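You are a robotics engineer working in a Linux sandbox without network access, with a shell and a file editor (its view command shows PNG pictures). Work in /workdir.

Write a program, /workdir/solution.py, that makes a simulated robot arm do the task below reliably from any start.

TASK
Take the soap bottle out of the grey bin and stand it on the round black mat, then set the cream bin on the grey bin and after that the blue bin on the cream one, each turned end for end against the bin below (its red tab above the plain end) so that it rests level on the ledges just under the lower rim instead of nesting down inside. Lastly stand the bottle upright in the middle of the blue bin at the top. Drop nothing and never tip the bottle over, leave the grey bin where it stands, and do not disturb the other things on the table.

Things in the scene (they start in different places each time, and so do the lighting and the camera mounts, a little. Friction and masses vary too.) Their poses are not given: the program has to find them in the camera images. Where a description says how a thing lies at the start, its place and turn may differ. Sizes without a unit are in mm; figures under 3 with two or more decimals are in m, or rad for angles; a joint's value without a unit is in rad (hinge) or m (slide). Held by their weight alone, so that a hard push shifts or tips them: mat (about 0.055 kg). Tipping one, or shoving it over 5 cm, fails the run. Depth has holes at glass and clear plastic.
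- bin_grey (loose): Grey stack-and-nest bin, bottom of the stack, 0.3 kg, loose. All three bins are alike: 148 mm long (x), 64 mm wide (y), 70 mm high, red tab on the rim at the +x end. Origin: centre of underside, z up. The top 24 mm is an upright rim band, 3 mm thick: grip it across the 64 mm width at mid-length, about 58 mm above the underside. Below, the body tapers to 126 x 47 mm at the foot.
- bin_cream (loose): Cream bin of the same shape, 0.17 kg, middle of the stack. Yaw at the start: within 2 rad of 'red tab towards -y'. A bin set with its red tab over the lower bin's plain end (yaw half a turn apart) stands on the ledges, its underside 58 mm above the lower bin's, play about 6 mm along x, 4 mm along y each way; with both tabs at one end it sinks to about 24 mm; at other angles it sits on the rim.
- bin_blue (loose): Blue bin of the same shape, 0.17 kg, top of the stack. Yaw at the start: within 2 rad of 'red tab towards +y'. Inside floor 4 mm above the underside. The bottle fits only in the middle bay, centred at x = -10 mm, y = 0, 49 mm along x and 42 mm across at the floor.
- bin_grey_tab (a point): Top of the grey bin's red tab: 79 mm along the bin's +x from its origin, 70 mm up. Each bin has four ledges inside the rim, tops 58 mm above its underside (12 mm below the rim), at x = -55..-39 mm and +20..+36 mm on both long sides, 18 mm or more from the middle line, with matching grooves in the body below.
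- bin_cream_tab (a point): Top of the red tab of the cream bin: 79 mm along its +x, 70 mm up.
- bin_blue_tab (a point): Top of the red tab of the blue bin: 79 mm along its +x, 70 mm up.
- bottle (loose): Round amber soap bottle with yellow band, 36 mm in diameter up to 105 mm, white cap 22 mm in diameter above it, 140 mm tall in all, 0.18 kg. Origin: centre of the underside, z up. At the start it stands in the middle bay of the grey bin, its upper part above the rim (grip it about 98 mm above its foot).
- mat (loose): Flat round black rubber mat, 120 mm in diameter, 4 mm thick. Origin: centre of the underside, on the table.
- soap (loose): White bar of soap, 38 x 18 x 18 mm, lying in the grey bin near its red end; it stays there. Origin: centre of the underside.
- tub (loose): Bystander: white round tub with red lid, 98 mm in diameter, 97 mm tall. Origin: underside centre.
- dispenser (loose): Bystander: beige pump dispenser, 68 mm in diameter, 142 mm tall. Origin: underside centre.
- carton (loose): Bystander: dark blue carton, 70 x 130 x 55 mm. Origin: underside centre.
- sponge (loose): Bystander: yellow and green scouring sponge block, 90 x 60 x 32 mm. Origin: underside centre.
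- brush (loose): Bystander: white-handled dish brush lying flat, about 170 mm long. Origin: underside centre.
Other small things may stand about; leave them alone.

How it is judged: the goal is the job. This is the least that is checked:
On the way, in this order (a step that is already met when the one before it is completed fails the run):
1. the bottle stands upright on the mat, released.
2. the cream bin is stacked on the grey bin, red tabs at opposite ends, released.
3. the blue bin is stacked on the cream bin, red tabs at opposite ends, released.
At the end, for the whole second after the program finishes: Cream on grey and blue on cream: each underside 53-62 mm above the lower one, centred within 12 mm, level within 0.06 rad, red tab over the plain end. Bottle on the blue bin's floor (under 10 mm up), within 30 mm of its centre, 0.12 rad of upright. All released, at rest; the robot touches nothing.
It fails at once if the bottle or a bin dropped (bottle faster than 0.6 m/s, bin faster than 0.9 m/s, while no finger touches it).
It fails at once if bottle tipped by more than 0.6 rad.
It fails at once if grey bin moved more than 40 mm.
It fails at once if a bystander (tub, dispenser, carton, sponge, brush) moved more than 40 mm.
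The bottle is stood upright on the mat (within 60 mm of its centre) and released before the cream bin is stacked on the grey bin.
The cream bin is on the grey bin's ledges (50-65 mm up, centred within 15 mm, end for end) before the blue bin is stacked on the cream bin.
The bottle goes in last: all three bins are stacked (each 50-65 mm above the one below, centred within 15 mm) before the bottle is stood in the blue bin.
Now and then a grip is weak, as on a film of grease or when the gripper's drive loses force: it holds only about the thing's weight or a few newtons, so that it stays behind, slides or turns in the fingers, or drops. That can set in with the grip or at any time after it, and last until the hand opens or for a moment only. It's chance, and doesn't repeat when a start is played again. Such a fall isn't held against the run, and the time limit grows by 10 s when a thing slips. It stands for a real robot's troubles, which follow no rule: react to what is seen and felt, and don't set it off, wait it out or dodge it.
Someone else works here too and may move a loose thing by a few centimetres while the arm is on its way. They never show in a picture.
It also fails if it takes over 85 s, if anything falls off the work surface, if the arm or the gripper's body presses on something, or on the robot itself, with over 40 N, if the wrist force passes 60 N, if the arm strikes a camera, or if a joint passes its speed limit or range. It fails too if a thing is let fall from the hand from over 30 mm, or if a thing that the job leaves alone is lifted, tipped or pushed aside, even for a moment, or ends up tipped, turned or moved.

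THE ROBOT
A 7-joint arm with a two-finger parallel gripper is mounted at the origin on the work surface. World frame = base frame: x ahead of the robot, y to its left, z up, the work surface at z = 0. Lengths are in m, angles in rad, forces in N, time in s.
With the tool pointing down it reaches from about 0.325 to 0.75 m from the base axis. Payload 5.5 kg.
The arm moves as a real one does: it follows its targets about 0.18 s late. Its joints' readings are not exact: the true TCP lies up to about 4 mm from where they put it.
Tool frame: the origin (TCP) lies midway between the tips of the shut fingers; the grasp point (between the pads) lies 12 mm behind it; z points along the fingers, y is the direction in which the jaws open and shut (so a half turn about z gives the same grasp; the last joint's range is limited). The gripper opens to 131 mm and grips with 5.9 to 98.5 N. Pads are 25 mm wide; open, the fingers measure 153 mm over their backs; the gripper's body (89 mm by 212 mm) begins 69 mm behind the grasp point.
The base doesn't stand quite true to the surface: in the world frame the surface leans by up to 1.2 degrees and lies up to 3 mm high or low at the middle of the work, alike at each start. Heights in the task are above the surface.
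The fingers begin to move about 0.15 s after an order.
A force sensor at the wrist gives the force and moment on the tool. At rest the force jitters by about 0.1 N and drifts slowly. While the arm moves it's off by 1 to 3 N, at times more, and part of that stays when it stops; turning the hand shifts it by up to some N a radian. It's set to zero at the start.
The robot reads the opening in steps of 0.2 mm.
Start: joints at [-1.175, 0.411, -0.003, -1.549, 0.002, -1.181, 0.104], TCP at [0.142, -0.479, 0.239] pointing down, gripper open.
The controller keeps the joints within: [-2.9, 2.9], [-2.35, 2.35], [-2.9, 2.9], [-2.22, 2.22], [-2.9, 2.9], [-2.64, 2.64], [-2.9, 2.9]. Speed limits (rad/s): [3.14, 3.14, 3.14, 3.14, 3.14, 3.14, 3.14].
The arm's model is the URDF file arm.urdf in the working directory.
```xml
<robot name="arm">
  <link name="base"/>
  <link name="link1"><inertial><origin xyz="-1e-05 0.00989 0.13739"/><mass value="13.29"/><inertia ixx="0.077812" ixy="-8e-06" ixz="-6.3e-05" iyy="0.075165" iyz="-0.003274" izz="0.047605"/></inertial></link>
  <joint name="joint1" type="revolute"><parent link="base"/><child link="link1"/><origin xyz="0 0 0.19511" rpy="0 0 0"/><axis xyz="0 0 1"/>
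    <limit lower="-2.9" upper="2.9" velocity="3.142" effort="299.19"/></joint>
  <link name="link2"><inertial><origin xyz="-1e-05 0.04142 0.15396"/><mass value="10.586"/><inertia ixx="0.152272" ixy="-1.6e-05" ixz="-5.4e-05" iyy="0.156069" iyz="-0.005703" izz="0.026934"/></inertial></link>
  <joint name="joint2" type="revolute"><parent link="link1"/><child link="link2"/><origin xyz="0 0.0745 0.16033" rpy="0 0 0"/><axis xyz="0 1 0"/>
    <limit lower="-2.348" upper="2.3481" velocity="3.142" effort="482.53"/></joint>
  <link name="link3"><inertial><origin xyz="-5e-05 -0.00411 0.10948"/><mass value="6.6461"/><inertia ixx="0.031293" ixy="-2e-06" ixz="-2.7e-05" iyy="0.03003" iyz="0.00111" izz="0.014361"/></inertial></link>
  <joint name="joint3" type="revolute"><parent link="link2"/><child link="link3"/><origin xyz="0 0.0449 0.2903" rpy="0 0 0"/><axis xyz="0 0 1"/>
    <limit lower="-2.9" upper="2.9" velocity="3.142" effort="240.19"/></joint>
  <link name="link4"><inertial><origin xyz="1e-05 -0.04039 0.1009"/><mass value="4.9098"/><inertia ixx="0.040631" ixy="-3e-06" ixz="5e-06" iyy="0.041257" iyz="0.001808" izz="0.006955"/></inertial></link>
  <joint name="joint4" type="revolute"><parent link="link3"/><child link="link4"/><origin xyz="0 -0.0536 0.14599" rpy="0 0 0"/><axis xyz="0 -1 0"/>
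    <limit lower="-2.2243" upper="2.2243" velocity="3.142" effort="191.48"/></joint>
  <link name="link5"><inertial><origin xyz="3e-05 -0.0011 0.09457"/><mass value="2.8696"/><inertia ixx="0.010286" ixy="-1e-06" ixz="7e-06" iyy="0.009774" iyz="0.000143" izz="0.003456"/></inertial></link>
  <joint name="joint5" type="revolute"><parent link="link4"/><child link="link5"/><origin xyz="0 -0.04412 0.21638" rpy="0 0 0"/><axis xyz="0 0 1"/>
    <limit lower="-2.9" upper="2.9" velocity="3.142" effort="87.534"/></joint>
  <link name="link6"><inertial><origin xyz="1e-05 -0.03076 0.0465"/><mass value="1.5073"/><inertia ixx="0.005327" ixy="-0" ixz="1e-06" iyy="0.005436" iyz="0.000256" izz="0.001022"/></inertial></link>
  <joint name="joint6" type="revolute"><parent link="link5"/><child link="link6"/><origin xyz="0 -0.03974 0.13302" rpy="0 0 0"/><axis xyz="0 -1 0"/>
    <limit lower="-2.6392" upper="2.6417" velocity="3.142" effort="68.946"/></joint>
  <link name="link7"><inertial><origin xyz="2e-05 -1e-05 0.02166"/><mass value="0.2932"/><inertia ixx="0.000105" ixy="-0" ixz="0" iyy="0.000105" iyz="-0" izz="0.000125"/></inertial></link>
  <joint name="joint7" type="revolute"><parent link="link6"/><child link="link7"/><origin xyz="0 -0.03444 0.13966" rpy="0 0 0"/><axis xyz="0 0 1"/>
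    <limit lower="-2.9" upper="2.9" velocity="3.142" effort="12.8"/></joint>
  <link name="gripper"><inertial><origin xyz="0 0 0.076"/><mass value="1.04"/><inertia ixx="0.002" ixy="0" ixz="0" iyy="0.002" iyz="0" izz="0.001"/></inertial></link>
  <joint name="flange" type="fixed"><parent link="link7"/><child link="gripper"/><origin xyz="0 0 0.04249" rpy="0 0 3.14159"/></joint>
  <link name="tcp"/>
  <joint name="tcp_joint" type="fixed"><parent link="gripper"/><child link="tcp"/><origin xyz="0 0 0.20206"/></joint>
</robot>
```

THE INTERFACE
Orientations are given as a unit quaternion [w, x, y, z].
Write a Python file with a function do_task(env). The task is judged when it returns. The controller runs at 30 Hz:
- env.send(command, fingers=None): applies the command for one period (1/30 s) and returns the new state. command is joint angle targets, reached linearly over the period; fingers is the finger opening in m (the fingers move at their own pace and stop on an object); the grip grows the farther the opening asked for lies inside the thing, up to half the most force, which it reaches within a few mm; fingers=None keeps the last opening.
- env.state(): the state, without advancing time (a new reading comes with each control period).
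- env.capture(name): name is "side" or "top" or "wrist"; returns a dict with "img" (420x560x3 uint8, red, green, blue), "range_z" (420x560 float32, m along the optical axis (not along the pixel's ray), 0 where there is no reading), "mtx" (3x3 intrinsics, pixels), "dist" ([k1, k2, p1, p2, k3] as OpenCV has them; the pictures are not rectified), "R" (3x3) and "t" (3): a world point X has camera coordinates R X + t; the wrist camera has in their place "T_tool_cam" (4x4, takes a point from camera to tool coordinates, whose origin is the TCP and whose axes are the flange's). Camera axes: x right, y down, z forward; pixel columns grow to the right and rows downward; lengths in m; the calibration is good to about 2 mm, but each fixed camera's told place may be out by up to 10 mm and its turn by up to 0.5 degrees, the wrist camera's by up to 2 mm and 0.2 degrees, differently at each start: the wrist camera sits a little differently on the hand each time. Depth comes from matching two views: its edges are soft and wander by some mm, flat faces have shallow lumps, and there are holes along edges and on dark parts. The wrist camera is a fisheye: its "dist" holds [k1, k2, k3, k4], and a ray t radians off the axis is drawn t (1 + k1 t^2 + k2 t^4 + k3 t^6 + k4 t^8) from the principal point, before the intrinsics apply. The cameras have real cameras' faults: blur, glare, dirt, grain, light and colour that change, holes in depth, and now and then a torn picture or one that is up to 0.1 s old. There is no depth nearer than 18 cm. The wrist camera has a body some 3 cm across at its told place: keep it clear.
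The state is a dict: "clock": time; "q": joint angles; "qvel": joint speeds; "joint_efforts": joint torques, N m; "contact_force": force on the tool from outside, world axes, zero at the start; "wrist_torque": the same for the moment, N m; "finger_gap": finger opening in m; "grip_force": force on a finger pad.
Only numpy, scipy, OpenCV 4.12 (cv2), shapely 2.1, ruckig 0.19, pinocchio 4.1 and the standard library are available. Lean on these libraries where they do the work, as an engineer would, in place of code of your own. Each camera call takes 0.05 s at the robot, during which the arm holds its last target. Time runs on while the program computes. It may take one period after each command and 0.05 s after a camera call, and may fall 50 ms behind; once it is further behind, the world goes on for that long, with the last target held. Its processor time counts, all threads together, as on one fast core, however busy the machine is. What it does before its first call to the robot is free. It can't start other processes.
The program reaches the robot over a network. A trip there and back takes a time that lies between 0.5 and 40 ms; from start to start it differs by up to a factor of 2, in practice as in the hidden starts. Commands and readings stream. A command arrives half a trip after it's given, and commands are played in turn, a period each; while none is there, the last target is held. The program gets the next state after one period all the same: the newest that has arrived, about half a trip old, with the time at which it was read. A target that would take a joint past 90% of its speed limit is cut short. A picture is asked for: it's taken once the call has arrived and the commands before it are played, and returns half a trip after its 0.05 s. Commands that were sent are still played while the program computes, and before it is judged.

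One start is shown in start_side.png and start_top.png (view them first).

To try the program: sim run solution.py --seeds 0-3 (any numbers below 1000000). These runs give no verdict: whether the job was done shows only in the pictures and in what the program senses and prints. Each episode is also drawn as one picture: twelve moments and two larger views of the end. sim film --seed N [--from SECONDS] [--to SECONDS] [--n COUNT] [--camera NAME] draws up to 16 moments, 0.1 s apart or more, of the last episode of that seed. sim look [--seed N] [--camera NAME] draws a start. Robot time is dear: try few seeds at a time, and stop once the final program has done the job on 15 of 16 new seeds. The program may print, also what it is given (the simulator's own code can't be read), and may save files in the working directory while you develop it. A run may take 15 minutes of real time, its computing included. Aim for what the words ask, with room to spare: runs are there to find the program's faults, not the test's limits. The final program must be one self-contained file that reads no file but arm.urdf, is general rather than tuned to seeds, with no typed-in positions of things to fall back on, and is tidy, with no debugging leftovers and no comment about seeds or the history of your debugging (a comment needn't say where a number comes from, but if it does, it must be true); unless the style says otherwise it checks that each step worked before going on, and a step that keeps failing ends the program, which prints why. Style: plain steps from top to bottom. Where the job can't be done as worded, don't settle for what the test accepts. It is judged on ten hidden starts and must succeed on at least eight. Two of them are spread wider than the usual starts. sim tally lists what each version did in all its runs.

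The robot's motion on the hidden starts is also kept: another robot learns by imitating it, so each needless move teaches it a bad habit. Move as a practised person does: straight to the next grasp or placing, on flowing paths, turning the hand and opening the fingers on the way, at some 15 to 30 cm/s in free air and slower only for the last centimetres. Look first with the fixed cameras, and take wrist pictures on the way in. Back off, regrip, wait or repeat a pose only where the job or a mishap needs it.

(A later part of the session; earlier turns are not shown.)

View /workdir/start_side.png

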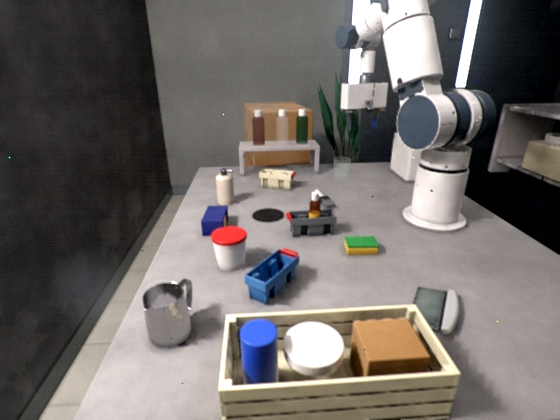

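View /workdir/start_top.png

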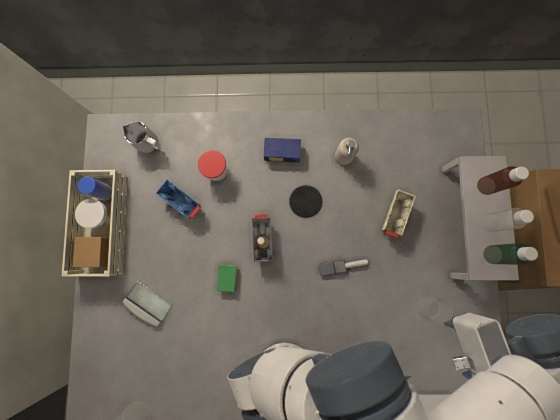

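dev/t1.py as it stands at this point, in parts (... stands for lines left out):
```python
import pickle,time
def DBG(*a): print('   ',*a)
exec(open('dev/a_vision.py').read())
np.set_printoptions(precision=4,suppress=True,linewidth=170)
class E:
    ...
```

```bash
cd /workdir; python3 - <<'E'
s=open('dev/a_vision.py').read()
def R(a,b):
    global s
    assert a in s,a
    s=s.replace(a,b)
R('''BIN_HALF], BIN_HEIGHT)])
''','''BIN_HALF], BIN_HEIGHT),
    *(edge_points([(x, side * 0.020), (x, side * 0.029)], LEDGE_HEIGHT) for x in LEDGE_ENDS for side in (-1, 1))])
''')
R("BOTTLE_RADIUS, BOTTLE_HEIGHT, S","LEDGE_ENDS = (-0.055, -0.039, 0.020, 0.036)\nBOTTLE_RADIUS, BOTTLE_HEIGHT, S")
R('''def match_bin(view, guess, reach, turn, cell):
    """Pose of the upright bin near guess that best explains the depth and the red tab, or None."""''',
'''def match_bin(view, guess, reach, turn, cell, sag):
    """Score and pose (or None) of the upright bin near guess that best explains depth and red tab.

    Soft depth shows the thin rim lower than it is: anything within sag below it counts as rim.
    """''')
R("rim + 0.024)","rim + sag)")
R('''    if found is None:
        return None
    votes''','''    if found is None:
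        return 0.0, None
    votes''')
R('''    return found if votes.sum() > 0.55 * np.abs(votes).sum() and rim_area > 250e-6 else None''',
'''    convincing = votes.sum() > 0.55 * np.abs(votes).sum() and rim_area > 250e-6
    return best_score, found if convincing else None''')
R("rough = match_bin(view, guess, 0.06, 0.45, 0.002)","_, rough = match_bin(view, guess, 0.06, 0.45, 0.002, 0.024)")
a=s.index('def find_all_bins');b=s.index('def fixed_view')
s=s[:a]+'''def find_all_bins(view):
    """Pose and colour of each bin that stands on the table in the top view, best match first."""
    red = is_red(cv2.blur(view.image, (2, 2))) & (view.points[..., 2] > 0.03)
    count, labels = cv2.connectedComponents(cv2.dilate(red.astype(np.uint8), np.ones((3, 3))))
    points, labels = view.points[red], labels[red]
    bins = []
    for label in range(1, count):
        tab = points[labels == label]
        centre = np.median(tab, axis=0)
        if not (8 <= len(tab) < 300 and centre[2] < BIN_HEIGHT + 0.012 and in_work_area(centre)):
            continue
        score, found = match_bin(view, pose(*centre[:2]), 0.09, np.pi, 0.003, 0.038)
        if found is not None and all(apart(found, other) > 0.04 for _, other, _ in bins):
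            frame = fit_edges(view, RIM_EDGES, matrix(found), 0.003, 0.06)
            inside = box_points([-0.065, -0.028, BIN_HEIGHT], [0.065, 0.028, BIN_HEIGHT], 8)
            colour = view.sample(view.project(transform(frame, inside))[None])[0]
            bins.append((score, pose_of(frame), np.median(colour[0], axis=0)))
    return [found[1:] for found in sorted(bins, key=lambda found: -found[0])]


def find_bin_at_hand(view, hand, expected):
    """Frame, relative to the hand, of the bin between the fingers, or None.

    The rim is too near for depth, so height and tilt come from the floor and the rest from edges.
    """
    points = into(hand, view.points[::2, ::2].reshape(-1, 3))
    points = points[(np.abs(points[:, 0] - 0.005) < 0.040) & (np.abs(points[:, 1]) < 0.010)
                    & (np.abs(points[:, 2] - expected[2]) < 0.045)]
    if len(points) < 200:
        return None
    plane = fit_plane(points, (0.03, 0.005, 0.002, 0.0015))
    floor = pose(z=plane[2] - BIN_FLOOR, pitch=-np.arctan(plane[0]))
    rough = compose(floor, pose(expected[0] - 0.055 * floor[4], yaw=expected[3]))
    frame = fit_edges(view, RIM_EDGES, hand @ matrix(rough), 0.007, 0.04)
    DBG('athand', plane, len(points))
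    return pose_of(np.linalg.inv(hand) @ frame, expected[3])


'''+s[b:]
open('dev/a_vision.py','w').write(s)
E
python3 dev/t1.py | grep -v rough | cut -c1-110
cat > dev/b_arm.py <<'E'

# ---------------------------------------------------------------- arm

def stroke(distance, speed, accel, slow_distance=0.0, slow_speed=0.0):
    """Share of a jerk-limited move done at the end of each period, with an optional slow finish."""
    if distance < 1e-5:
        return np.ones(1)
    legs = [(distance, 0.0, speed)]
    if slow_distance:
        legs = [(distance, 0.0, slow_speed)]
        if distance > slow_distance + 0.005:
            legs.insert(0, (distance - slow_distance, slow_speed, speed))
    request, shares, time = ruckig.InputParameter(1), [], PERIOD
    request.current_position, request.current_velocity = [0.0], [0.0]
    request.max_acceleration, request.max_jerk = [accel], [5 * accel]
    for position, end_speed, top_speed in legs:
        request.target_position, request.target_velocity = [position], [end_speed]
        request.max_velocity = [top_speed]
        leg = ruckig.Trajectory(1)
        ruckig.Ruckig(1).calculate(request, leg)
        while time < leg.duration:
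            shares.append(leg.at_time(time)[0][0] / distance)
            time += PERIOD
        time -= leg.duration
        request.current_position, request.current_velocity = [position], [end_speed]
    return np.array([*shares, 1.0])


class Arm:
    """Plays overlapping strokes of the hand's pose, and takes the wrist pictures."""

    JOINTS = [0, 1, 3, 4, 5, 6]  # joint 3 stays put, which keeps the elbow up

    def __init__(self, env, model, table):
        self.env, self.model, self.table = env, model, table
        self.data, self.tcp = model.createData(), model.getFrameId("tcp")
        self.state = env.state()
        self.q = np.array(self.state["q"])
        self.pose = pose_of(self.hand(self.q))
        self.opening = self.state["finger_gap"]
        self.steps = np.zeros((0, 5))

    def hand(self, q):
        """The hand's frame at the given joint angles."""
        pin.framesForwardKinematics(self.model, self.data, np.asarray(q))
        return np.linalg.solve(self.table, self.data.oMf[self.tcp].homogeneous) @ TOOL_DOWN

    def measured(self):
        return pose_of(self.hand(self.state["q"]), self.pose[3])

    def goal(self):
        return self.pose + self.steps.sum(axis=0)

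    def solve(self, target):
        wanted, q = self.table @ matrix(target) @ TOOL_DOWN, self.q.copy()
        for _ in range(6):
            pin.framesForwardKinematics(self.model, self.data, q)
            now = self.data.oMf[self.tcp]
            error = np.r_[wanted[:3, 3] - now.translation, pin.log3(wanted[:3, :3] @ now.rotation.T)]
            jacobian = pin.computeFrameJacobian(self.model, self.data, q, self.tcp,
                                                pin.LOCAL_WORLD_ALIGNED)[:, self.JOINTS]
            q[self.JOINTS] += jacobian.T @ np.linalg.solve(jacobian @ jacobian.T + 1e-4 * np.eye(6), error)
            q = np.clip(q, self.model.lowerPositionLimit + 0.03, self.model.upperPositionLimit - 0.03)
        return q

    @staticmethod
    def can_turn_to(target):
        """Whether the last joint has room for this yaw; the shoulder's offset adds about 0.1 rad."""
        return abs(np.arctan2(target[1], target[0]) + 0.1 - target[3]) < 2.55

    def add(self, change, shares, delay=0):
        """Overlay a stroke on those still to be played, starting after delay periods."""
        end = delay + len(shares)
        self.steps = np.pad(self.steps, ((0, max(0, end - len(self.steps))), (0, 0)))
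        self.steps[delay:end] += np.outer(np.diff(shares, prepend=0.0), change)

    def brake(self):
        self.steps = self.steps[:1] * np.linspace(1, 0, 8)[:, None] if len(self.steps) else self.steps

    def stop_at(self, height):
        self.steps, self.pose[2] = self.steps[:0], height

    def tick(self, count=1):
        for _ in range(count):
            if len(self.steps):
                self.pose, self.steps = self.pose + self.steps[0], self.steps[1:]
            self.q = self.solve(self.pose)
            self.state = self.env.send(self.q, self.opening)

    def look(self):
        """A wrist view with the table at z = 0 below the hand, and the hand's frame in it.

        The third result is how much higher the joint readings put the table there.
        """
        before = self.env.state()
        shot = self.env.capture("wrist")
        self.state = self.env.state()
        hand = self.hand(0.6 * np.asarray(before["q"]) + 0.4 * np.asarray(self.state["q"]))
        view = View("wrist", shot, hand @ TOOL_DOWN @ shot["T_tool_cam"])
        half_gap = self.state["finger_gap"] / 2
        view.hide(transform(hand, box_points([-0.06, -0.106, 0.081], [0.023, 0.106, 0.081], 6)))
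        for side in (-1, 1):
            view.hide(transform(hand, box_points([-0.014, side * half_gap, 0], [0.014, side * (half_gap + 0.013), 0.08])))
        plane = view.table_plane()
        rise = 0.0 if plane is None else plane @ [hand[0, 3], hand[1, 3], 1]
        view.move(matrix(pose(z=-rise)))
        return view, matrix(pose(z=-rise)) @ hand, rise

E
cat > dev/c_task.py <<'E'

# ---------------------------------------------------------------- scene

@dataclass(eq=False)
class Thing:
    name: str
    pose: np.ndarray
    low: tuple = (-BIN_HALF[0], -BIN_HALF[1], 0.0)
    high: tuple = (TAB_END, BIN_HALF[1], BIN_HEIGHT)
    tip_height: float = 0.046  # of the fingertips above the underside when it is gripped

    @property
    def width(self):
        return self.high[1] - self.low[1]

    def top_points(self):
        counts = (np.subtract(self.high, self.low)[:2] / 0.012).astype(int) + 2
        top = grid(*map(np.linspace, self.low, self.high, counts), [self.high[2]])
        return transform(matrix(self.pose), top)


def outside(points, low, high):
    """Level distance of points from a box."""
    return np.linalg.norm(np.maximum(np.maximum(low[:2] - points[..., :2], points[..., :2] - high[:2]), 0), axis=-1)


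class Job:
    """What is known of the table, and the skills that the steps are made of."""

    def __init__(self, env, model):
        self.env, self.held, self.in_hand, self.rise = env, None, None, 0.0
        plane = np.mean([fixed_view(env, name, np.eye(4))[1] for name in ("top", "side")], axis=0)
        table = pin.SE3(plane_tilt(plane), np.array([0.0, 0.0, plane[2]])).homogeneous
        self.arm = Arm(env, model, table)
        view, _ = fixed_view(env, "top", table)
        bins = find_all_bins(view)[:3]
        if len(bins) < 3:
            raise Mishap(f"only {len(bins)} bins seen")
        bins.sort(key=lambda found: found[1][2] / found[1][0])
        bins[:2] = sorted(bins[:2], key=lambda found: find_bottle(view, found[0] + pose(z=BIN_FLOOR), 0.04) is None)
        self.grey, self.cream, self.blue = (
            Thing(f"{name} bin", found[0]) for name, found in zip(("grey", "cream", "blue"), bins))
        bottle = find_bottle(view, self.grey.pose + pose(z=BIN_FLOOR), 0.04)
        mat = find_mat(view, self.grey.pose * [1, 1, 0, 0, 0], 0.42)
        if bottle is None or mat is None:
            raise Mishap("bottle or mat not seen")
        self.bottle = Thing("bottle", bottle, (-BOTTLE_RADIUS, -BOTTLE_RADIUS, 0.0),
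                            (BOTTLE_RADIUS, BOTTLE_RADIUS, BOTTLE_HEIGHT), 0.084)
        self.mat = Thing("mat", mat)
        self.things = [self.grey, self.cream, self.blue, self.bottle]
        self.clutter = self.find_clutter(view)
        DBG('scene', plane, *[t.pose for t in self.things], mat, len(self.clutter))

    def find_clutter(self, view):
        """The highest point in each 1 cm cell of everything but the robot and the job's things."""
        height = view.points[..., 2]
        robot = (height > 0.35) | ((height > self.arm.pose[2] - 0.04) & (apart(view.points, self.arm.pose) < 0.16))
        robot = cv2.dilate(robot.astype(np.uint8), np.ones((9, 9))) > 0
        solid = cv2.morphologyEx((height > 0.02).astype(np.uint8), cv2.MORPH_OPEN, np.ones((2, 2))) > 0
        points = view.points[solid & ~robot & in_work_area(view.points)]
        for thing in self.things:
            points = points[outside(into(matrix(thing.pose), points), thing.low, thing.high) > 0.012]
        points = points[np.argsort(-points[:, 2])]
        return points[np.unique((points[:, :2] / 0.01).round(), axis=0, return_index=True)[1]]

    def find(self, thing, view):
        finder = find_bottle if thing is self.bottle else find_mat if thing is self.mat else find_bin
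        return finder(view, thing.pose)

    # ---- keeping clear

    def obstacles(self, *ignored):
        return np.vstack([self.clutter, *(t.top_points() for t in self.things if t not in (self.held, *ignored))])

    def hand_boxes(self, opening):
        """Corners of the boxes round the fingers, gripper body, wrist camera and load."""
        backs = opening / 2 + 0.012
        boxes = [([-0.013, -backs, 0.0], [0.013, backs]), ([-0.045, -0.106, 0.081], [0.045, 0.106]),
                 ([0.045, 0.0, 0.160], [0.095, 0.045])]
        if self.held:
            corners = transform(matrix(self.in_hand), box_points(self.held.low, self.held.high, 2))
            boxes.append((corners.min(axis=0), corners.max(axis=0)))
        return boxes

    def safe_heights(self, poses, margin):
        """For each pose, the lowest height at which the hand and its load pass over everything."""
        points, heights = self.obstacles(), []
        boxes = self.hand_boxes(max(self.arm.opening, self.arm.state["finger_gap"]))
        for p in poses:
            local = into(matrix(p * [1, 1, 0, 1, 0]), points[apart(points, p) < 0.13 + margin])
            heights.append(max(local[outside(local, low, high) < margin, 2].max(initial=0.0) - low[2]
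                               for low, high in boxes))
        return np.array(heights) + self.rise + 0.8 * margin

    def crowding(self, p, opening, points):
        """0 if the hand at this pose has 3 cm of room to the points, rising to 1 where it touches."""
        local = into(matrix(p), points)
        room = min(outside(local[local[:, 2] > low[2] - 0.008], low, high).min(initial=0.03)
                   for low, high in self.hand_boxes(opening)[:3])
        return (1 - room / 0.03) ** 2

    # ---- moving

    def plan(self, goal, margin, slow_distance=0.0, slow_speed=0.0):
        """Queue an arc to goal: up, across and down, overlapped as far as the things below allow."""
        arm, start = self.arm, self.arm.goal()
        shift = (goal - start) * [1, 1, 0, 1, 1]
        across = max(stroke(apart(goal, start), 0.27, 0.7), stroke(np.abs(shift[3:]).max(), 1.6, 4.0), key=len)
        sweep = apart(goal, start) + 0.08 * abs(shift[3])
        knots = np.linspace(0, 1, int(sweep / 0.02) + 2)
        needed = np.interp(across, knots, self.safe_heights(start + np.outer(knots, shift), margin))
        under_way = (across * sweep > 0.0005) & ((1 - across) * sweep > 0.0005)
        top = max(start[2], goal[2], needed[under_way].max(initial=0.0))
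        up = stroke(top - start[2], 0.22, 0.5)
        down = stroke(top - goal[2], 0.18, 0.6, slow_distance, slow_speed)
        ticks, needed = np.flatnonzero(under_way), needed[under_way] - 0.003
        leave = (np.searchsorted(start[2] + up * (top - start[2]), needed) - ticks).max(initial=0)
        sink = (ticks - np.searchsorted(down * (top - goal[2]), top - needed)).max(initial=0)
        arm.add(pose(z=top - start[2]), up)
        arm.add(shift, across, leave)
        arm.add(pose(z=goal[2] - top), down, leave + max(sink, len(across) - len(down)))

    def tick(self, count=1):
        """Advance the motion, minding the load and unexpected contact."""
        for _ in range(count):
            self.arm.tick()
            state = self.arm.state
            if self.held and state["finger_gap"] < self.arm.opening + 0.004:
                lost, self.held = self.held, None
                self.arm.brake()
                raise Mishap(f"the {lost.name} slipped out of the fingers")

    def travel(self, goal):
        """Go to a spot for looking, and sink on slowly from there while pictures are taken."""
        goal[2] = max(goal[2] + self.rise, self.safe_heights([goal], 0.035)[0] + 0.008)
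        self.plan(goal, 0.035)
        self.tick(len(self.arm.steps) - 4)
        self.arm.add(pose(z=-0.012), stroke(0.012, 0.04, 0.6))
        self.tick(5)

    def lower(self, goal, slow_distance, slow_speed):
        """Go down to goal, stopping on contact. Returns how far above goal that came, or None."""
        arm, goal = self.arm, goal + pose(z=self.rise)
        self.plan(goal, 0.015, slow_distance, slow_speed)
        forces = [arm.state["contact_force"][2]]
        for _ in range(len(arm.steps) + (5 if self.held else 1)):
            self.tick()
            forces.append(arm.state["contact_force"][2])
            height = arm.measured()[2]
            if forces[-1] - np.median(forces) > (3.5 if height < goal[2] + slow_distance else 8.0):
                arm.stop_at(height)
                return height - goal[2]
        return None

    # ---- looking

    def sight(self, thing):
        """Update a thing's pose once two wrist pictures in a row agree on it."""
        last = None
        for _ in range(6):
            view, hand, rise = self.arm.look()
            if self.held:
                self.check_load(view, hand)
            found = self.find(thing, view)
            DBG('sight', thing.name, found, rise, self.in_hand, view=view, thing=thing, found=found, hand=hand, job=self)
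            if found is not None and last is not None and apart(found, last) < (0.01 if thing is self.mat else 0.002):
                thing.pose, self.rise = found, rise
                return view
            last = found
            self.tick(3)
        return None

    def check_load(self, view, hand):
        """Measure how the load sits in the hand, and blank it out of the view."""
        if self.held is not self.bottle:
            seen = find_bin_at_hand(view, hand, self.in_hand)
            if seen is not None:
                self.in_hand = seen
        low, high = np.subtract(self.held.low, 0.001), np.add(self.held.high, 0.001)
        view.hide(transform(hand @ matrix(self.in_hand), box_points(low, high)))

    # ---- choosing

    def bottle_yaw(self, spot, next_yaw):
        """Hand pose on the bottle at spot: clear of its neighbours, and on the way to next_yaw."""
        now, points = self.arm.goal()[3], self.obstacles(self.bottle)
        points = points[apart(points, spot) < 0.2]
        options = [pose(*spot[:2], spot[2] + self.bottle.tip_height, now + turn) for turn in np.linspace(-3, 3, 61)]
        return min(filter(self.arm.can_turn_to, options), key=lambda p: (
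            (p[3] - now) ** 2 + (wrap(2 * (p[3] - next_yaw)) / 2) ** 2
            + 40 * self.crowding(p, self.bottle.width + SPREAD, points)))

    def spot_on_mat(self):
        """The middle of the mat, or as near it as leaves the hand room to work on the bins."""
        def cost(spot):
            points = transform(matrix(spot), circle_points(CAP_RADIUS, BOTTLE_HEIGHT)[::6, :3])
            from_stack = outside(into(matrix(self.grey.pose), spot[:3]), (-TAB_END, -BIN_HALF[1]), self.grey.high)
            return (5 * apart(spot, self.mat.pose) + 20 * max(0.0, 0.075 - from_stack)
                    + sum(self.crowding(b.pose + pose(z=b.tip_height), b.width + SPREAD, points)
                          for b in (self.cream, self.blue)))
        offsets = grid(*[np.linspace(-0.024, 0.024, 5)] * 2)
        return min((self.mat.pose + pose(x, y, MAT_HEIGHT) for x, y in offsets if np.hypot(x, y) < 0.03), key=cost)

    def seat_on(self, base):
        """Where the thing that goes on or in base belongs."""
        if base is self.mat:
            return self.spot_on_mat()
        return compose(base.pose, pose(BAY_X, z=BIN_FLOOR) if base is self.blue else pose(z=LEDGE_HEIGHT, yaw=np.pi))

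    def nearest_turn(self, p, period, yaw):
        """The pose p turned by whole periods to the reachable yaw nearest the given one, or None."""
        options = (p + pose(yaw=(k + round((yaw - p[3]) / period)) * period) for k in range(-2, 3))
        return min(filter(self.arm.can_turn_to, options), key=lambda option: abs(option[3] - yaw), default=None)

    def choose_grip(self, thing, base):
        """The hand's pose for gripping thing so that it can be set on base with little turning."""
        now = self.arm.goal()[3]
        if thing is self.bottle:
            return self.bottle_yaw(thing.pose, (self.cream if base is self.mat else base).pose[3])
        options, seat = [], self.seat_on(base)
        for half_turns in range(-2, 3):
            yaw = now + wrap(thing.pose[3] - now) + half_turns * np.pi
            grip = pose(*thing.pose[:2], thing.pose[2] + thing.tip_height, yaw)
            end = self.nearest_turn(seat + pose(yaw=half_turns * np.pi), 2 * np.pi, yaw)
            if self.arm.can_turn_to(grip) and end is not None:
                heading = np.arctan2(*(seat - grip)[1::-1])
                options.append((abs(yaw - now) + abs(end[3] - yaw) - 0.7 * np.cos(end[3] - heading), grip))
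        return min(options, key=lambda option: option[0])[1]

    # ---- skills

    def pick(self, thing, base):
        arm = self.arm
        grip, planned_yaw = self.choose_grip(thing, base), thing.pose[3]
        arm.opening = thing.width + SPREAD
        self.travel(grip + pose(z=0.105))
        view = self.sight(thing)
        if view is None:
            raise Mishap(f"the {thing.name} is not where it was")
        grip[:2] = thing.pose[:2]
        if thing is not self.bottle:
            grip[3] += wrap(thing.pose[3] - planned_yaw)
        DBG('grip', grip, 'crowd', self.crowding(grip, arm.opening, self.obstacles(thing)))
        if self.lower(grip, 0.025, 0.07) is not None:
            raise Mishap(f"the hand met something on the way down to the {thing.name}")
        arm.opening = thing.width - 0.024
        for _ in range(25):
            arm.tick()
            if arm.state["grip_force"] > 25 and abs(arm.state["finger_gap"] - thing.width) < 0.003:
                break
        else:
            raise Mishap(f"no firm grip on the {thing.name}")
        hand = arm.measured() - pose(z=self.rise)
        self.held, self.in_hand = thing, compose(inverse(hand), thing.pose)
        self.in_hand[1] = 0.0
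        self.in_hand[3] = 0.0 if thing is self.bottle else np.pi * round(self.in_hand[3] / np.pi)

    def placing_pose(self, base):
        now, seat = self.arm.goal()[3], self.seat_on(base)
        if base is self.mat:
            seat[3] = self.bottle_yaw(seat, self.cream.pose[3])[3] if apart(seat, self.arm.goal()) > 0.07 else now
        elif base is self.blue:
            seat = self.nearest_turn(seat, np.pi, now)
        goal = compose(seat, inverse(self.in_hand))
        turned = self.nearest_turn(goal, 2 * np.pi, now)
        return pose_of(matrix(goal), now) if turned is None else turned

    def place(self, thing, base):
        arm, goal = self.arm, self.placing_pose(base)
        if base is self.mat:
            standoff = pose(z=0.05)
        elif base is self.blue:
            standoff = pose(z=0.10)
        else:
            standoff = pose(-0.045 if np.cos(self.in_hand[3]) > 0 else -0.022, -0.015, 0.055)
        self.travel(compose(goal * [1, 1, 1, 1, 0], standoff))
        if self.sight(base) is None:
            raise Mishap(f"the {base.name} is not where it was")
        goal = self.placing_pose(base)
        touch = self.lower(goal - pose(z=0.001), 0.018, 0.03)
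        DBG('placed', goal, touch)
        self.held, arm.opening = None, thing.width + SPREAD
        for _ in range(25):
            arm.tick()
            if arm.state["finger_gap"] > thing.width + 0.008:
                break
        view, hand, _ = arm.look()
        thing.pose = self.seat_on(base)
        if thing is not self.bottle:
            seen = compose(pose_of(hand), find_bin_at_hand(view, hand, self.in_hand))
            DBG('after', compose(inverse(thing.pose), seen), view=view, thing=thing, found=seen, hand=hand, job=self)
        else:
            DBG('after', view=view, thing=thing, found=thing.pose, hand=hand, job=self)

    def move(self, thing, base):
        self.pick(thing, base)
        self.place(thing, base)

    def withdraw(self):
        goal = self.arm.goal()
        goal[2] = max(goal[2], self.safe_heights([goal], 0.035)[0])
        self.plan(goal, 0.035)
        self.tick(len(self.arm.steps) + 6)


SPREAD = 0.028


def do_task(env):
    model = pin.buildModelFromUrdf("arm.urdf")
    try:
        job = Job(env, model)
        job.move(job.bottle, job.mat)
        job.move(job.cream, job.grey)
        job.move(job.blue, job.cream)
        job.move(job.bottle, job.blue)
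        job.withdraw()
    except Mishap as mishap:
        print("Gave up:", mishap)
        job.arm.tick(30)
        DBG('end', view=job.arm.look()[0]); env.capture('top'); env.capture('side')
E
cat > dev/wrap.py <<'E'

# ---- development recorder
import pickle as _pk, traceback as _tb
np.set_printoptions(precision=4,suppress=True,linewidth=200)
_R={'log':[],'caps':[],'ov':[],'txt':[]};_E=[None]
def DBG(*a,view=None,thing=None,found=None,hand=None,job=None):
    t=_R['log'][-1][2]['clock'] if _R['log'] else 0
    _R['txt'].append((t,[x.copy() if isinstance(x,np.ndarray) else x for x in a]))
    if view is not None:
        _R['ov'].append((t,a[0],len(_R['caps'])-1,view.frame,thing and thing.name,None if found is None else found.copy(),hand,
            job and job.held and job.held.name,None if job is None or job.in_hand is None else job.in_hand.copy()))
class _Env:
    def __init__(s,e): s.e=e
    def state(s): return s.e.state()
    def send(s,q,f=None):
        st=s.e.send(q,f);_R['log'].append((q,f,st));return st
    def capture(s,n):
        a=s.e.state();c=s.e.capture(n);_R['caps'].append((n,c,a,s.e.state()));return c
_do=do_task
def do_task(env):
    try:_do(_Env(env))
    except Exception: print(_tb.format_exc())
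    finally:
        f='data/r_%d.pkl'%int(_R['caps'][0][1]['img'].sum());_pk.dump(_R,open(f,'wb'));print('REC',f)
E
cat > dev/go.sh <<'E'
#!/bin/bash
cd /workdir; cat dev/a_vision.py dev/b_arm.py dev/c_task.py dev/wrap.py $2 > dev/run.py
sim run dev/run.py --seeds $1 > dev/out.txt; grep -v -e REC -e drawn -e printed: dev/out.txt; grep drawn dev/out.txt | head -1
awk '/^seed [0-9]+:/{s=$2;sub(":","",s)} /REC/{system("mv "$2" data/run"s".pkl")}' dev/out.txt
E
cat > dev/show.py <<'E'
import sys,pickle
def DBG(*a,**k):pass
exec(open('dev/a_vision.py').read())
np.set_printoptions(precision=4,suppress=True,linewidth=200)
R=pickle.load(open(f'data/run{sys.argv[1]}.pkl','rb'))
for t,a in R['txt']:
    if len(sys.argv)>2 or a[0] not in('match','rough','athand','mat'): print('%.2f'%t,*[round(float(x),4) if isinstance(x,(float,np.floating)) else x for x in a])
O=[]
BOT=np.vstack([circle_points(.011,.14)[::2],circle_points(.018,.105)[::2],circle_points(.018,0)[::3]])
def mod(n): return BOT if n=='bottle' else circle_points(.06,.004) if n=='mat' else RIM_EDGES
for t,tag,i,fr,n,f,hand,held,ih in R['ov']:
    v=View(R['caps'][i][0],R['caps'][i][1],fr);im=(255*(v.image[...,::-1]/255)**.75).astype(np.uint8)
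    im=cv2.resize(im,None,fx=1.5,fy=1.5)
    def dr(P,c):
        for u in v.project(P): cv2.circle(im,tuple((u*1.5+.25).round().astype(int)),1,c,-1)
    if f is not None: dr(transform(matrix(f),mod(n)[:,:3]),(0,255,0))
    if held: dr(transform(hand@matrix(ih),mod(held)[:,:3]),(255,0,255))
    im=im[30:480,240:720].copy() if n else cv2.resize(im,(480,450));cv2.putText(im,'%.1f %s %s'%(t,tag,n),(5,15),0,.5,(0,255,255),1);O.append(im)
while len(O)%4:O.append(O[0]*0)
cv2.imwrite('m.png',np.vstack([np.hstack(O[i:i+4]) for i in range(0,len(O),4)]))
E
chmod +x dev/go.sh; dev/go.sh 1; python3 dev/show.py 1 v
```

View /workdir/m.png

```text
    match 0.9668901 2105.5034
    match 0.951861 1652.3195
    match 0.929495 1599.822
    mat 0.8100172281265259
0 [ 0.704 -0.044  0.     0.     0.   ] 0.03684544563293457 0.37130284309387207 0.03835916519165039
  B [ 0.5582 -0.3708  0.     -1.839  -0.    ] [111.  107.5  90. ] None
  B [ 0.4377 -0.1207  0.      0.583  -0.    ] [64.5 61.5 56. ] [ 0.4296 -0.1256  0.004   0.     -0.    ]
  B [ 0.52    0.1956  0.     -1.4193 -0.    ] [64.  76.  96.5] None
    match 0.9388427 1753.3779
    match 0.9582165 2137.495
    match 0.9466423 1693.7867
    mat 0.8466463088989258
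1 [ 0.688 -0.076  0.     0.     0.   ] 0.02334284782409668 0.34609007835388184 0.0273592472076416
  B [ 0.4392  0.303   0.     -0.6198 -0.    ] [145.5 147.  130. ] None
  B [ 0.3488 -0.2628  0.     -1.4859 -0.    ] [ 56.5  80.5 118.5] None
  B [ 0.5446  0.0451  0.      0.5664 -0.    ] [85. 77. 79.] [ 0.5353  0.0354  0.004   0.     -0.    ]
    match 0.8852081 2323.536
    match 0.9664195 1908.775
    match 0.8488465 2329.199
    mat 0.8625666499137878
2 [0.636 0.096 0.    0.    0.   ] 0.02369546890258789 0.3599393367767334 0.025713205337524414
  B [ 0.5289 -0.057   0.     -2.1821 -0.    ] [52.  49.  42.5] [ 0.5377 -0.0505  0.004   0.     -0.    ]
  B [ 0.5155  0.3985  0.     -0.2098 -0.    ] [27.  48.5 72.5] None
  B [ 0.4781 -0.3986  0.      3.1114 -0.    ] [109.  104.5  80.5] None
    match 0.94596857 1657.2186
    match 0.9497256 1622.5712
    match 0.91908497 1549.3801
    mat 0.863986611366272
3 [ 0.676 -0.012  0.     0.     0.   ] 0.024113893508911133 0.3472785949707031 0.0290224552154541
  B [ 0.5855 -0.2891  0.      1.5659 -0.    ] [31. 50. 78.] None
  B [ 0.4244  0.4119  0.     -1.6589 -0.    ] [113.  108.   90.5] None
  B [ 0.5001 -0.0165  0.     -1.9524 -0.    ] [55.  52.  53.5] [ 0.5068 -0.0057  0.004   0.     -0.    ]
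    match 0.95838964 1843.4941
    match 0.934102 2082.9526
    match 0.93496466 2024.7397
    mat 0.8715676069259644
4 [0.696 0.028 0.    0.    0.   ] 0.02634429931640625 0.3544645309448242 0.027561187744140625
  B [ 0.5127 -0.3199  0.     -1.386  -0.    ] [28.  45.5 66. ] None
  B [ 0.3916  0.3833  0.     -2.7485 -0.    ] [102.5  98.   76.5] None
  B [ 0.4939  0.0707  0.     -0.1166 -0.    ] [61.  56.5 50. ] [ 0.4839  0.0714  0.004   0.     -0.    ]
    match 0.9528348 1815.132
    match 0.91632545 1960.3602
    match 0.92606026 1826.3849
    mat 0.8530839085578918
5 [0.656 0.168 0.    0.    0.   ] 0.022045373916625977 0.34581542015075684 0.023003816604614258
  B [ 0.4333  0.403   0.     -2.5518 -0.    ] [ 47.   74.5 115. ] None
  B [ 0.588   0.0098  0.     -2.2489 -0.    ] [72.  73.5 77.5] [ 0.5977  0.0183  0.004   0.     -0.    ]
  B [ 0.4973 -0.4024  0.      1.2494 -0.    ] [124.5 126.  114.5] None
    match 0.93375707 1796.4305
    match 0.9085429 2406.6162
    match 0.9307462 2065.8608
    mat 0.8787312507629395
6 [0.628 0.02  0.    0.    0.   ] 0.022757530212402344 0.35349416732788086 0.024424076080322266
  B [ 0.4317 -0.3836  0.     -0.2697 -0.    ] [117.5 108.5  91. ] None
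  B [ 0.4084  0.382   0.     -0.5464 -0.    ] [32.  54.5 89. ] None
  B [ 0.5695 -0.1052  0.     -0.2433 -0.    ] [74.5 65.  62.5] [ 0.5615 -0.101   0.004   0.     -0.    ]
    match 0.9535243 2554.352
    match 0.92672974 2235.4097
    match 0.93969166 1574.5411
    mat 0.8663139343261719
7 [ 0.696 -0.016  0.     0.     0.   ] 0.023799657821655273 0.34191441535949707 0.024120092391967773
  B [ 0.4768  0.33    0.     -0.4697 -0.    ] [117.5 111.5  89. ] None
  B [ 0.5877 -0.3879  0.      3.0816 -0.    ] [38. 59. 84.] None
  B [ 0.4308 -0.0002  0.     -0.9795 -0.    ] [57.5 54.5 52.5] [ 0.4284  0.0104  0.004   0.     -0.    ]
    match 0.9322216 1588.2035
    match 0.9611626 2121.163
    match 0.9408674 2088.015
    mat 0.8756165504455566
8 [ 0.648 -0.004  0.     0.     0.   ] 0.022796630859375 0.3475775718688965 0.024200916290283203
  B [ 0.4171  0.2167  0.      0.5298 -0.    ] [115.  107.5  89. ] None
  B [ 0.5004 -0.4278  0.      2.7619 -0.    ] [25.  44.  70.5] None
  B [ 0.4636  0.0965  0.      0.3297 -0.    ] [59.5 56.  50. ] [ 0.4541  0.0925  0.004   0.     -0.    ]
    match 0.9502458 1866.0969
    match 0.93477905 2469.893
    match 0.94719297 1894.8588
    mat 0.8555393218994141
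9 [0.564 0.188 0.    0.    0.   ] 0.022968053817749023 0.3503882884979248 0.024802207946777344
  B [ 0.3799  0.4064  0.     -0.0066 -0.    ] [ 66.5 102.  148.5] None
  B [ 0.3643 -0.3861  0.      1.0927 -0.    ] [160.  154.5 130. ] None
  B [ 0.5573  0.0162  0.     -2.482  -0.    ] [98.5 93.5 88. ] [ 0.5668  0.0186  0.004   0.     -0.    ]
    match 0.9602157 1770.5776
    match 0.96156603 1802.8333
    match 0.9761856 2113.352
    mat 0.8693867325782776
10 [ 0.604 -0.132  0.     0.     0.   ] 0.023927688598632812 0.35314154624938965 0.02553725242614746
  B [ 0.5215 -0.3162  0.     -1.5391 -0.    ] [36.5 58.  88.5] None
  B [ 0.5416  0.2283  0.      0.7895 -0.    ] [132.5 127.  108.5] None
  B [ 0.6106  0.0301  0.     -2.7819 -0.    ] [68.  68.5 61.5] [ 0.6196  0.0339  0.004   0.     -0.    ]
    match 0.88712054 1313.2233
    match 0.95020396 1948.54
    match 0.96308154 1683.34
    mat 0.8232576847076416
11 [0.572 0.056 0.    0.    0.   ] 0.03309917449951172 0.365764856338501 0.03209042549133301
  B [ 0.4374 -0.4235  0.     -1.4625 -0.    ] [ 75.5  93.  114. ] None
  B [ 0.5938  0.2257  0.     -1.7324 -0.    ] [208. 204. 177.] None
  B [ 0.5341 -0.1205  0.      2.8051 -0.    ] [120.  122.  114.5] [ 0.5445 -0.1257  0.004   0.     -0.    ]
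seed 1: ran (39.22 s, 0.43 s of it while the program computed)
  peaks (forces smoothed over 0.04 s; joint_speed as a share of its limit): {'wrist_N': 11.1, 'joint_speed': 0.41}
1 run
seed 1 drawn, picture: /workdir/pics/film_15_1.png
0.00 match 0.9291 1700.3966
0.00 match 0.9442 1895.2352
0.00 match 0.9282 1746.356
0.00 rough [0.5353 0.0505 0.004  0.     0.    ]
0.00 rough [0.5353 0.0505 0.004  0.     0.    ]
0.00 mat 0.8504
0.00 scene [0.0028 0.0106 0.0003] [ 0.5462  0.0581  0.      0.5664 -0.    ] [ 0.4416  0.3163  0.     -0.5932 -0.    ] [ 0.35   -0.2491  0.     -1.4657 -0.    ] [ 0.5378  0.0487  0.004   0.     -0.    ] [ 0.6902 -0.0659  0.      0.      0.    ] 1257
3.73 rough [0.5495 0.0426 0.004  0.     0.    ]
3.73 sight bottle [ 0.5511  0.0412  0.004   0.     -0.    ] 0.0015 None
3.92 rough [0.55   0.0432 0.004  0.     0.    ]
3.92 sight bottle [ 0.5513  0.0418  0.004   0.     -0.    ] 0.0014 None
3.92 grip [ 0.5513  0.0418  0.088  -0.9821  0.    ] crowd 0.0
7.80 mat 0.6289
7.80 sight mat [ 0.7062 -0.0739  0.      0.      0.    ] 0.0009 [ 0.0002  0.     -0.0842  0.     -0.    ]
7.99 mat 0.6175
7.99 sight mat [ 0.7062 -0.0739  0.      0.      0.    ] 0.0029 [ 0.0002  0.     -0.0842  0.     -0.    ]
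9.41 placed [ 0.7061 -0.0738  0.0882 -0.7821  0.    ] 0.001
9.68 after
13.26 match 0.9761 1401.6528
13.26 rough [ 0.4537  0.3057  0.     -0.5932  0.    ]
13.26 sight cream bin [ 0.4541  0.307   0.     -0.5798 -0.    ] 0.0003 [ 0.0002  0.     -0.0842  0.     -0.    ]
13.44 match 0.974 1317.2418
13.44 rough [ 0.4537  0.3057  0.     -0.5932  0.    ]
13.44 sight cream bin [ 0.4545  0.3073  0.     -0.58   -0.    ] 0.0005 [ 0.0002  0.     -0.0842  0.     -0.    ]
13.44 grip [0.4545 0.3073 0.046  2.5616 0.    ] crowd 0.0
17.46 athand [-0.0091 -0.0017 -0.042 ] 912
17.46 match 0.9949 932.4263
17.46 rough [0.556  0.0501 0.     0.5664 0.    ]
17.46 sight grey bin [ 0.5571  0.0479  0.      0.563  -0.    ] 0.0013 [ 0.0003  0.0004 -0.046  -3.1351 -0.0091]
17.64 athand [-0.0105 -0.0015 -0.042 ] 913
17.64 match 0.9789 920.8572
17.64 rough [0.5587 0.0473 0.     0.6164 0.    ]
17.64 sight grey bin [ 0.5579  0.0473  0.      0.573  -0.    ] 0.0014 [ 0.0001  0.0004 -0.046  -3.1352 -0.0105]
19.12 placed [ 0.5576  0.0466  0.104   0.5666 -0.0105] 0.0016
19.39 athand [-0.0083 -0.0029 -0.0415] 920
19.39 after [ 0.0023  0.0001  0.0001 -6.2812  0.0029]
22.04 match 0.9726 2077.656
22.04 rough [ 0.363  -0.2578  0.     -1.4657  0.    ]
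22.04 sight blue bin [ 0.3626 -0.2583  0.     -1.4757 -0.    ] 0.0007 [ 0.0001  0.0004 -0.046  -3.1352 -0.0105]
22.23 match 0.9787 2035.775
22.23 rough [ 0.363  -0.2578  0.     -1.4657  0.    ]
22.23 sight blue bin [ 0.3624 -0.2567  0.     -1.4791 -0.    ] 0.0008 [ 0.0001  0.0004 -0.046  -3.1352 -0.0105]
22.23 grip [ 0.3624 -0.2567  0.046  -1.4791  0.    ] crowd 0.0
26.31 athand [-0.0146  0.0075 -0.0476] 881
26.31 match 1.0 644.993
26.31 rough [0.5562 0.0462 0.058  3.7146 0.    ]
26.31 sight cream bin [ 0.5575  0.0471  0.058   3.698  -0.    ] 0.0012 [-0.0003  0.0008 -0.0516  0.0001  0.0146]
26.50 athand [-0.0145  0.0016 -0.0477] 883
26.50 match 0.9871 562.825
26.50 rough [0.5562 0.0462 0.058  3.7146 0.    ]
26.50 sight cream bin [ 0.5578  0.0475  0.058   3.7012 -0.    ] 0.0013 [-0.0003  0.0008 -0.0517  0.0003  0.0145]
28.12 placed [ 0.5578  0.0466  0.1677  0.5593 -0.0145] 0.0018
28.38 athand [-0.0115 -0.0016 -0.0469] 890
28.38 after [-0.0001  0.0006  0.0004 -6.2894 -0.0035]
30.37 rough [ 0.7038 -0.0739  0.004   0.      0.    ]
30.37 sight bottle [ 0.7038 -0.0739  0.004   0.     -0.    ] 0.0032 [-0.0003  0.0008 -0.0517  0.0003  0.0145]
30.55 rough [ 0.7035 -0.0739  0.004   0.      0.    ]
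30.55 sight bottle [ 0.7042 -0.0741  0.004   0.     -0.    ] 0.003 [-0.0003  0.0008 -0.0517  0.0003  0.0145]
30.55 grip [ 0.7042 -0.0741  0.088   0.5593  0.    ] crowd 0.0
34.30 match 0.9805 1495.8004
34.30 rough [0.5567 0.0492 0.116  6.8428 0.    ]
34.30 sight blue bin [ 0.5567  0.0463  0.116   6.8394 -0.    ] 0.0012 [ 0.0006  0.     -0.0846  0.      0.0001]
34.48 match 0.9657 1585.0826
34.48 rough [0.5578 0.0475 0.116  6.8428 0.    ]
34.48 sight blue bin [ 0.5571  0.0468  0.116   6.8396 -0.    ] 0.0012 [ 0.0006  0.     -0.0846  0.      0.0001]
36.27 placed [ 0.5481  0.0412  0.2046  0.5564 -0.0001] 0.0011
36.53 after
```

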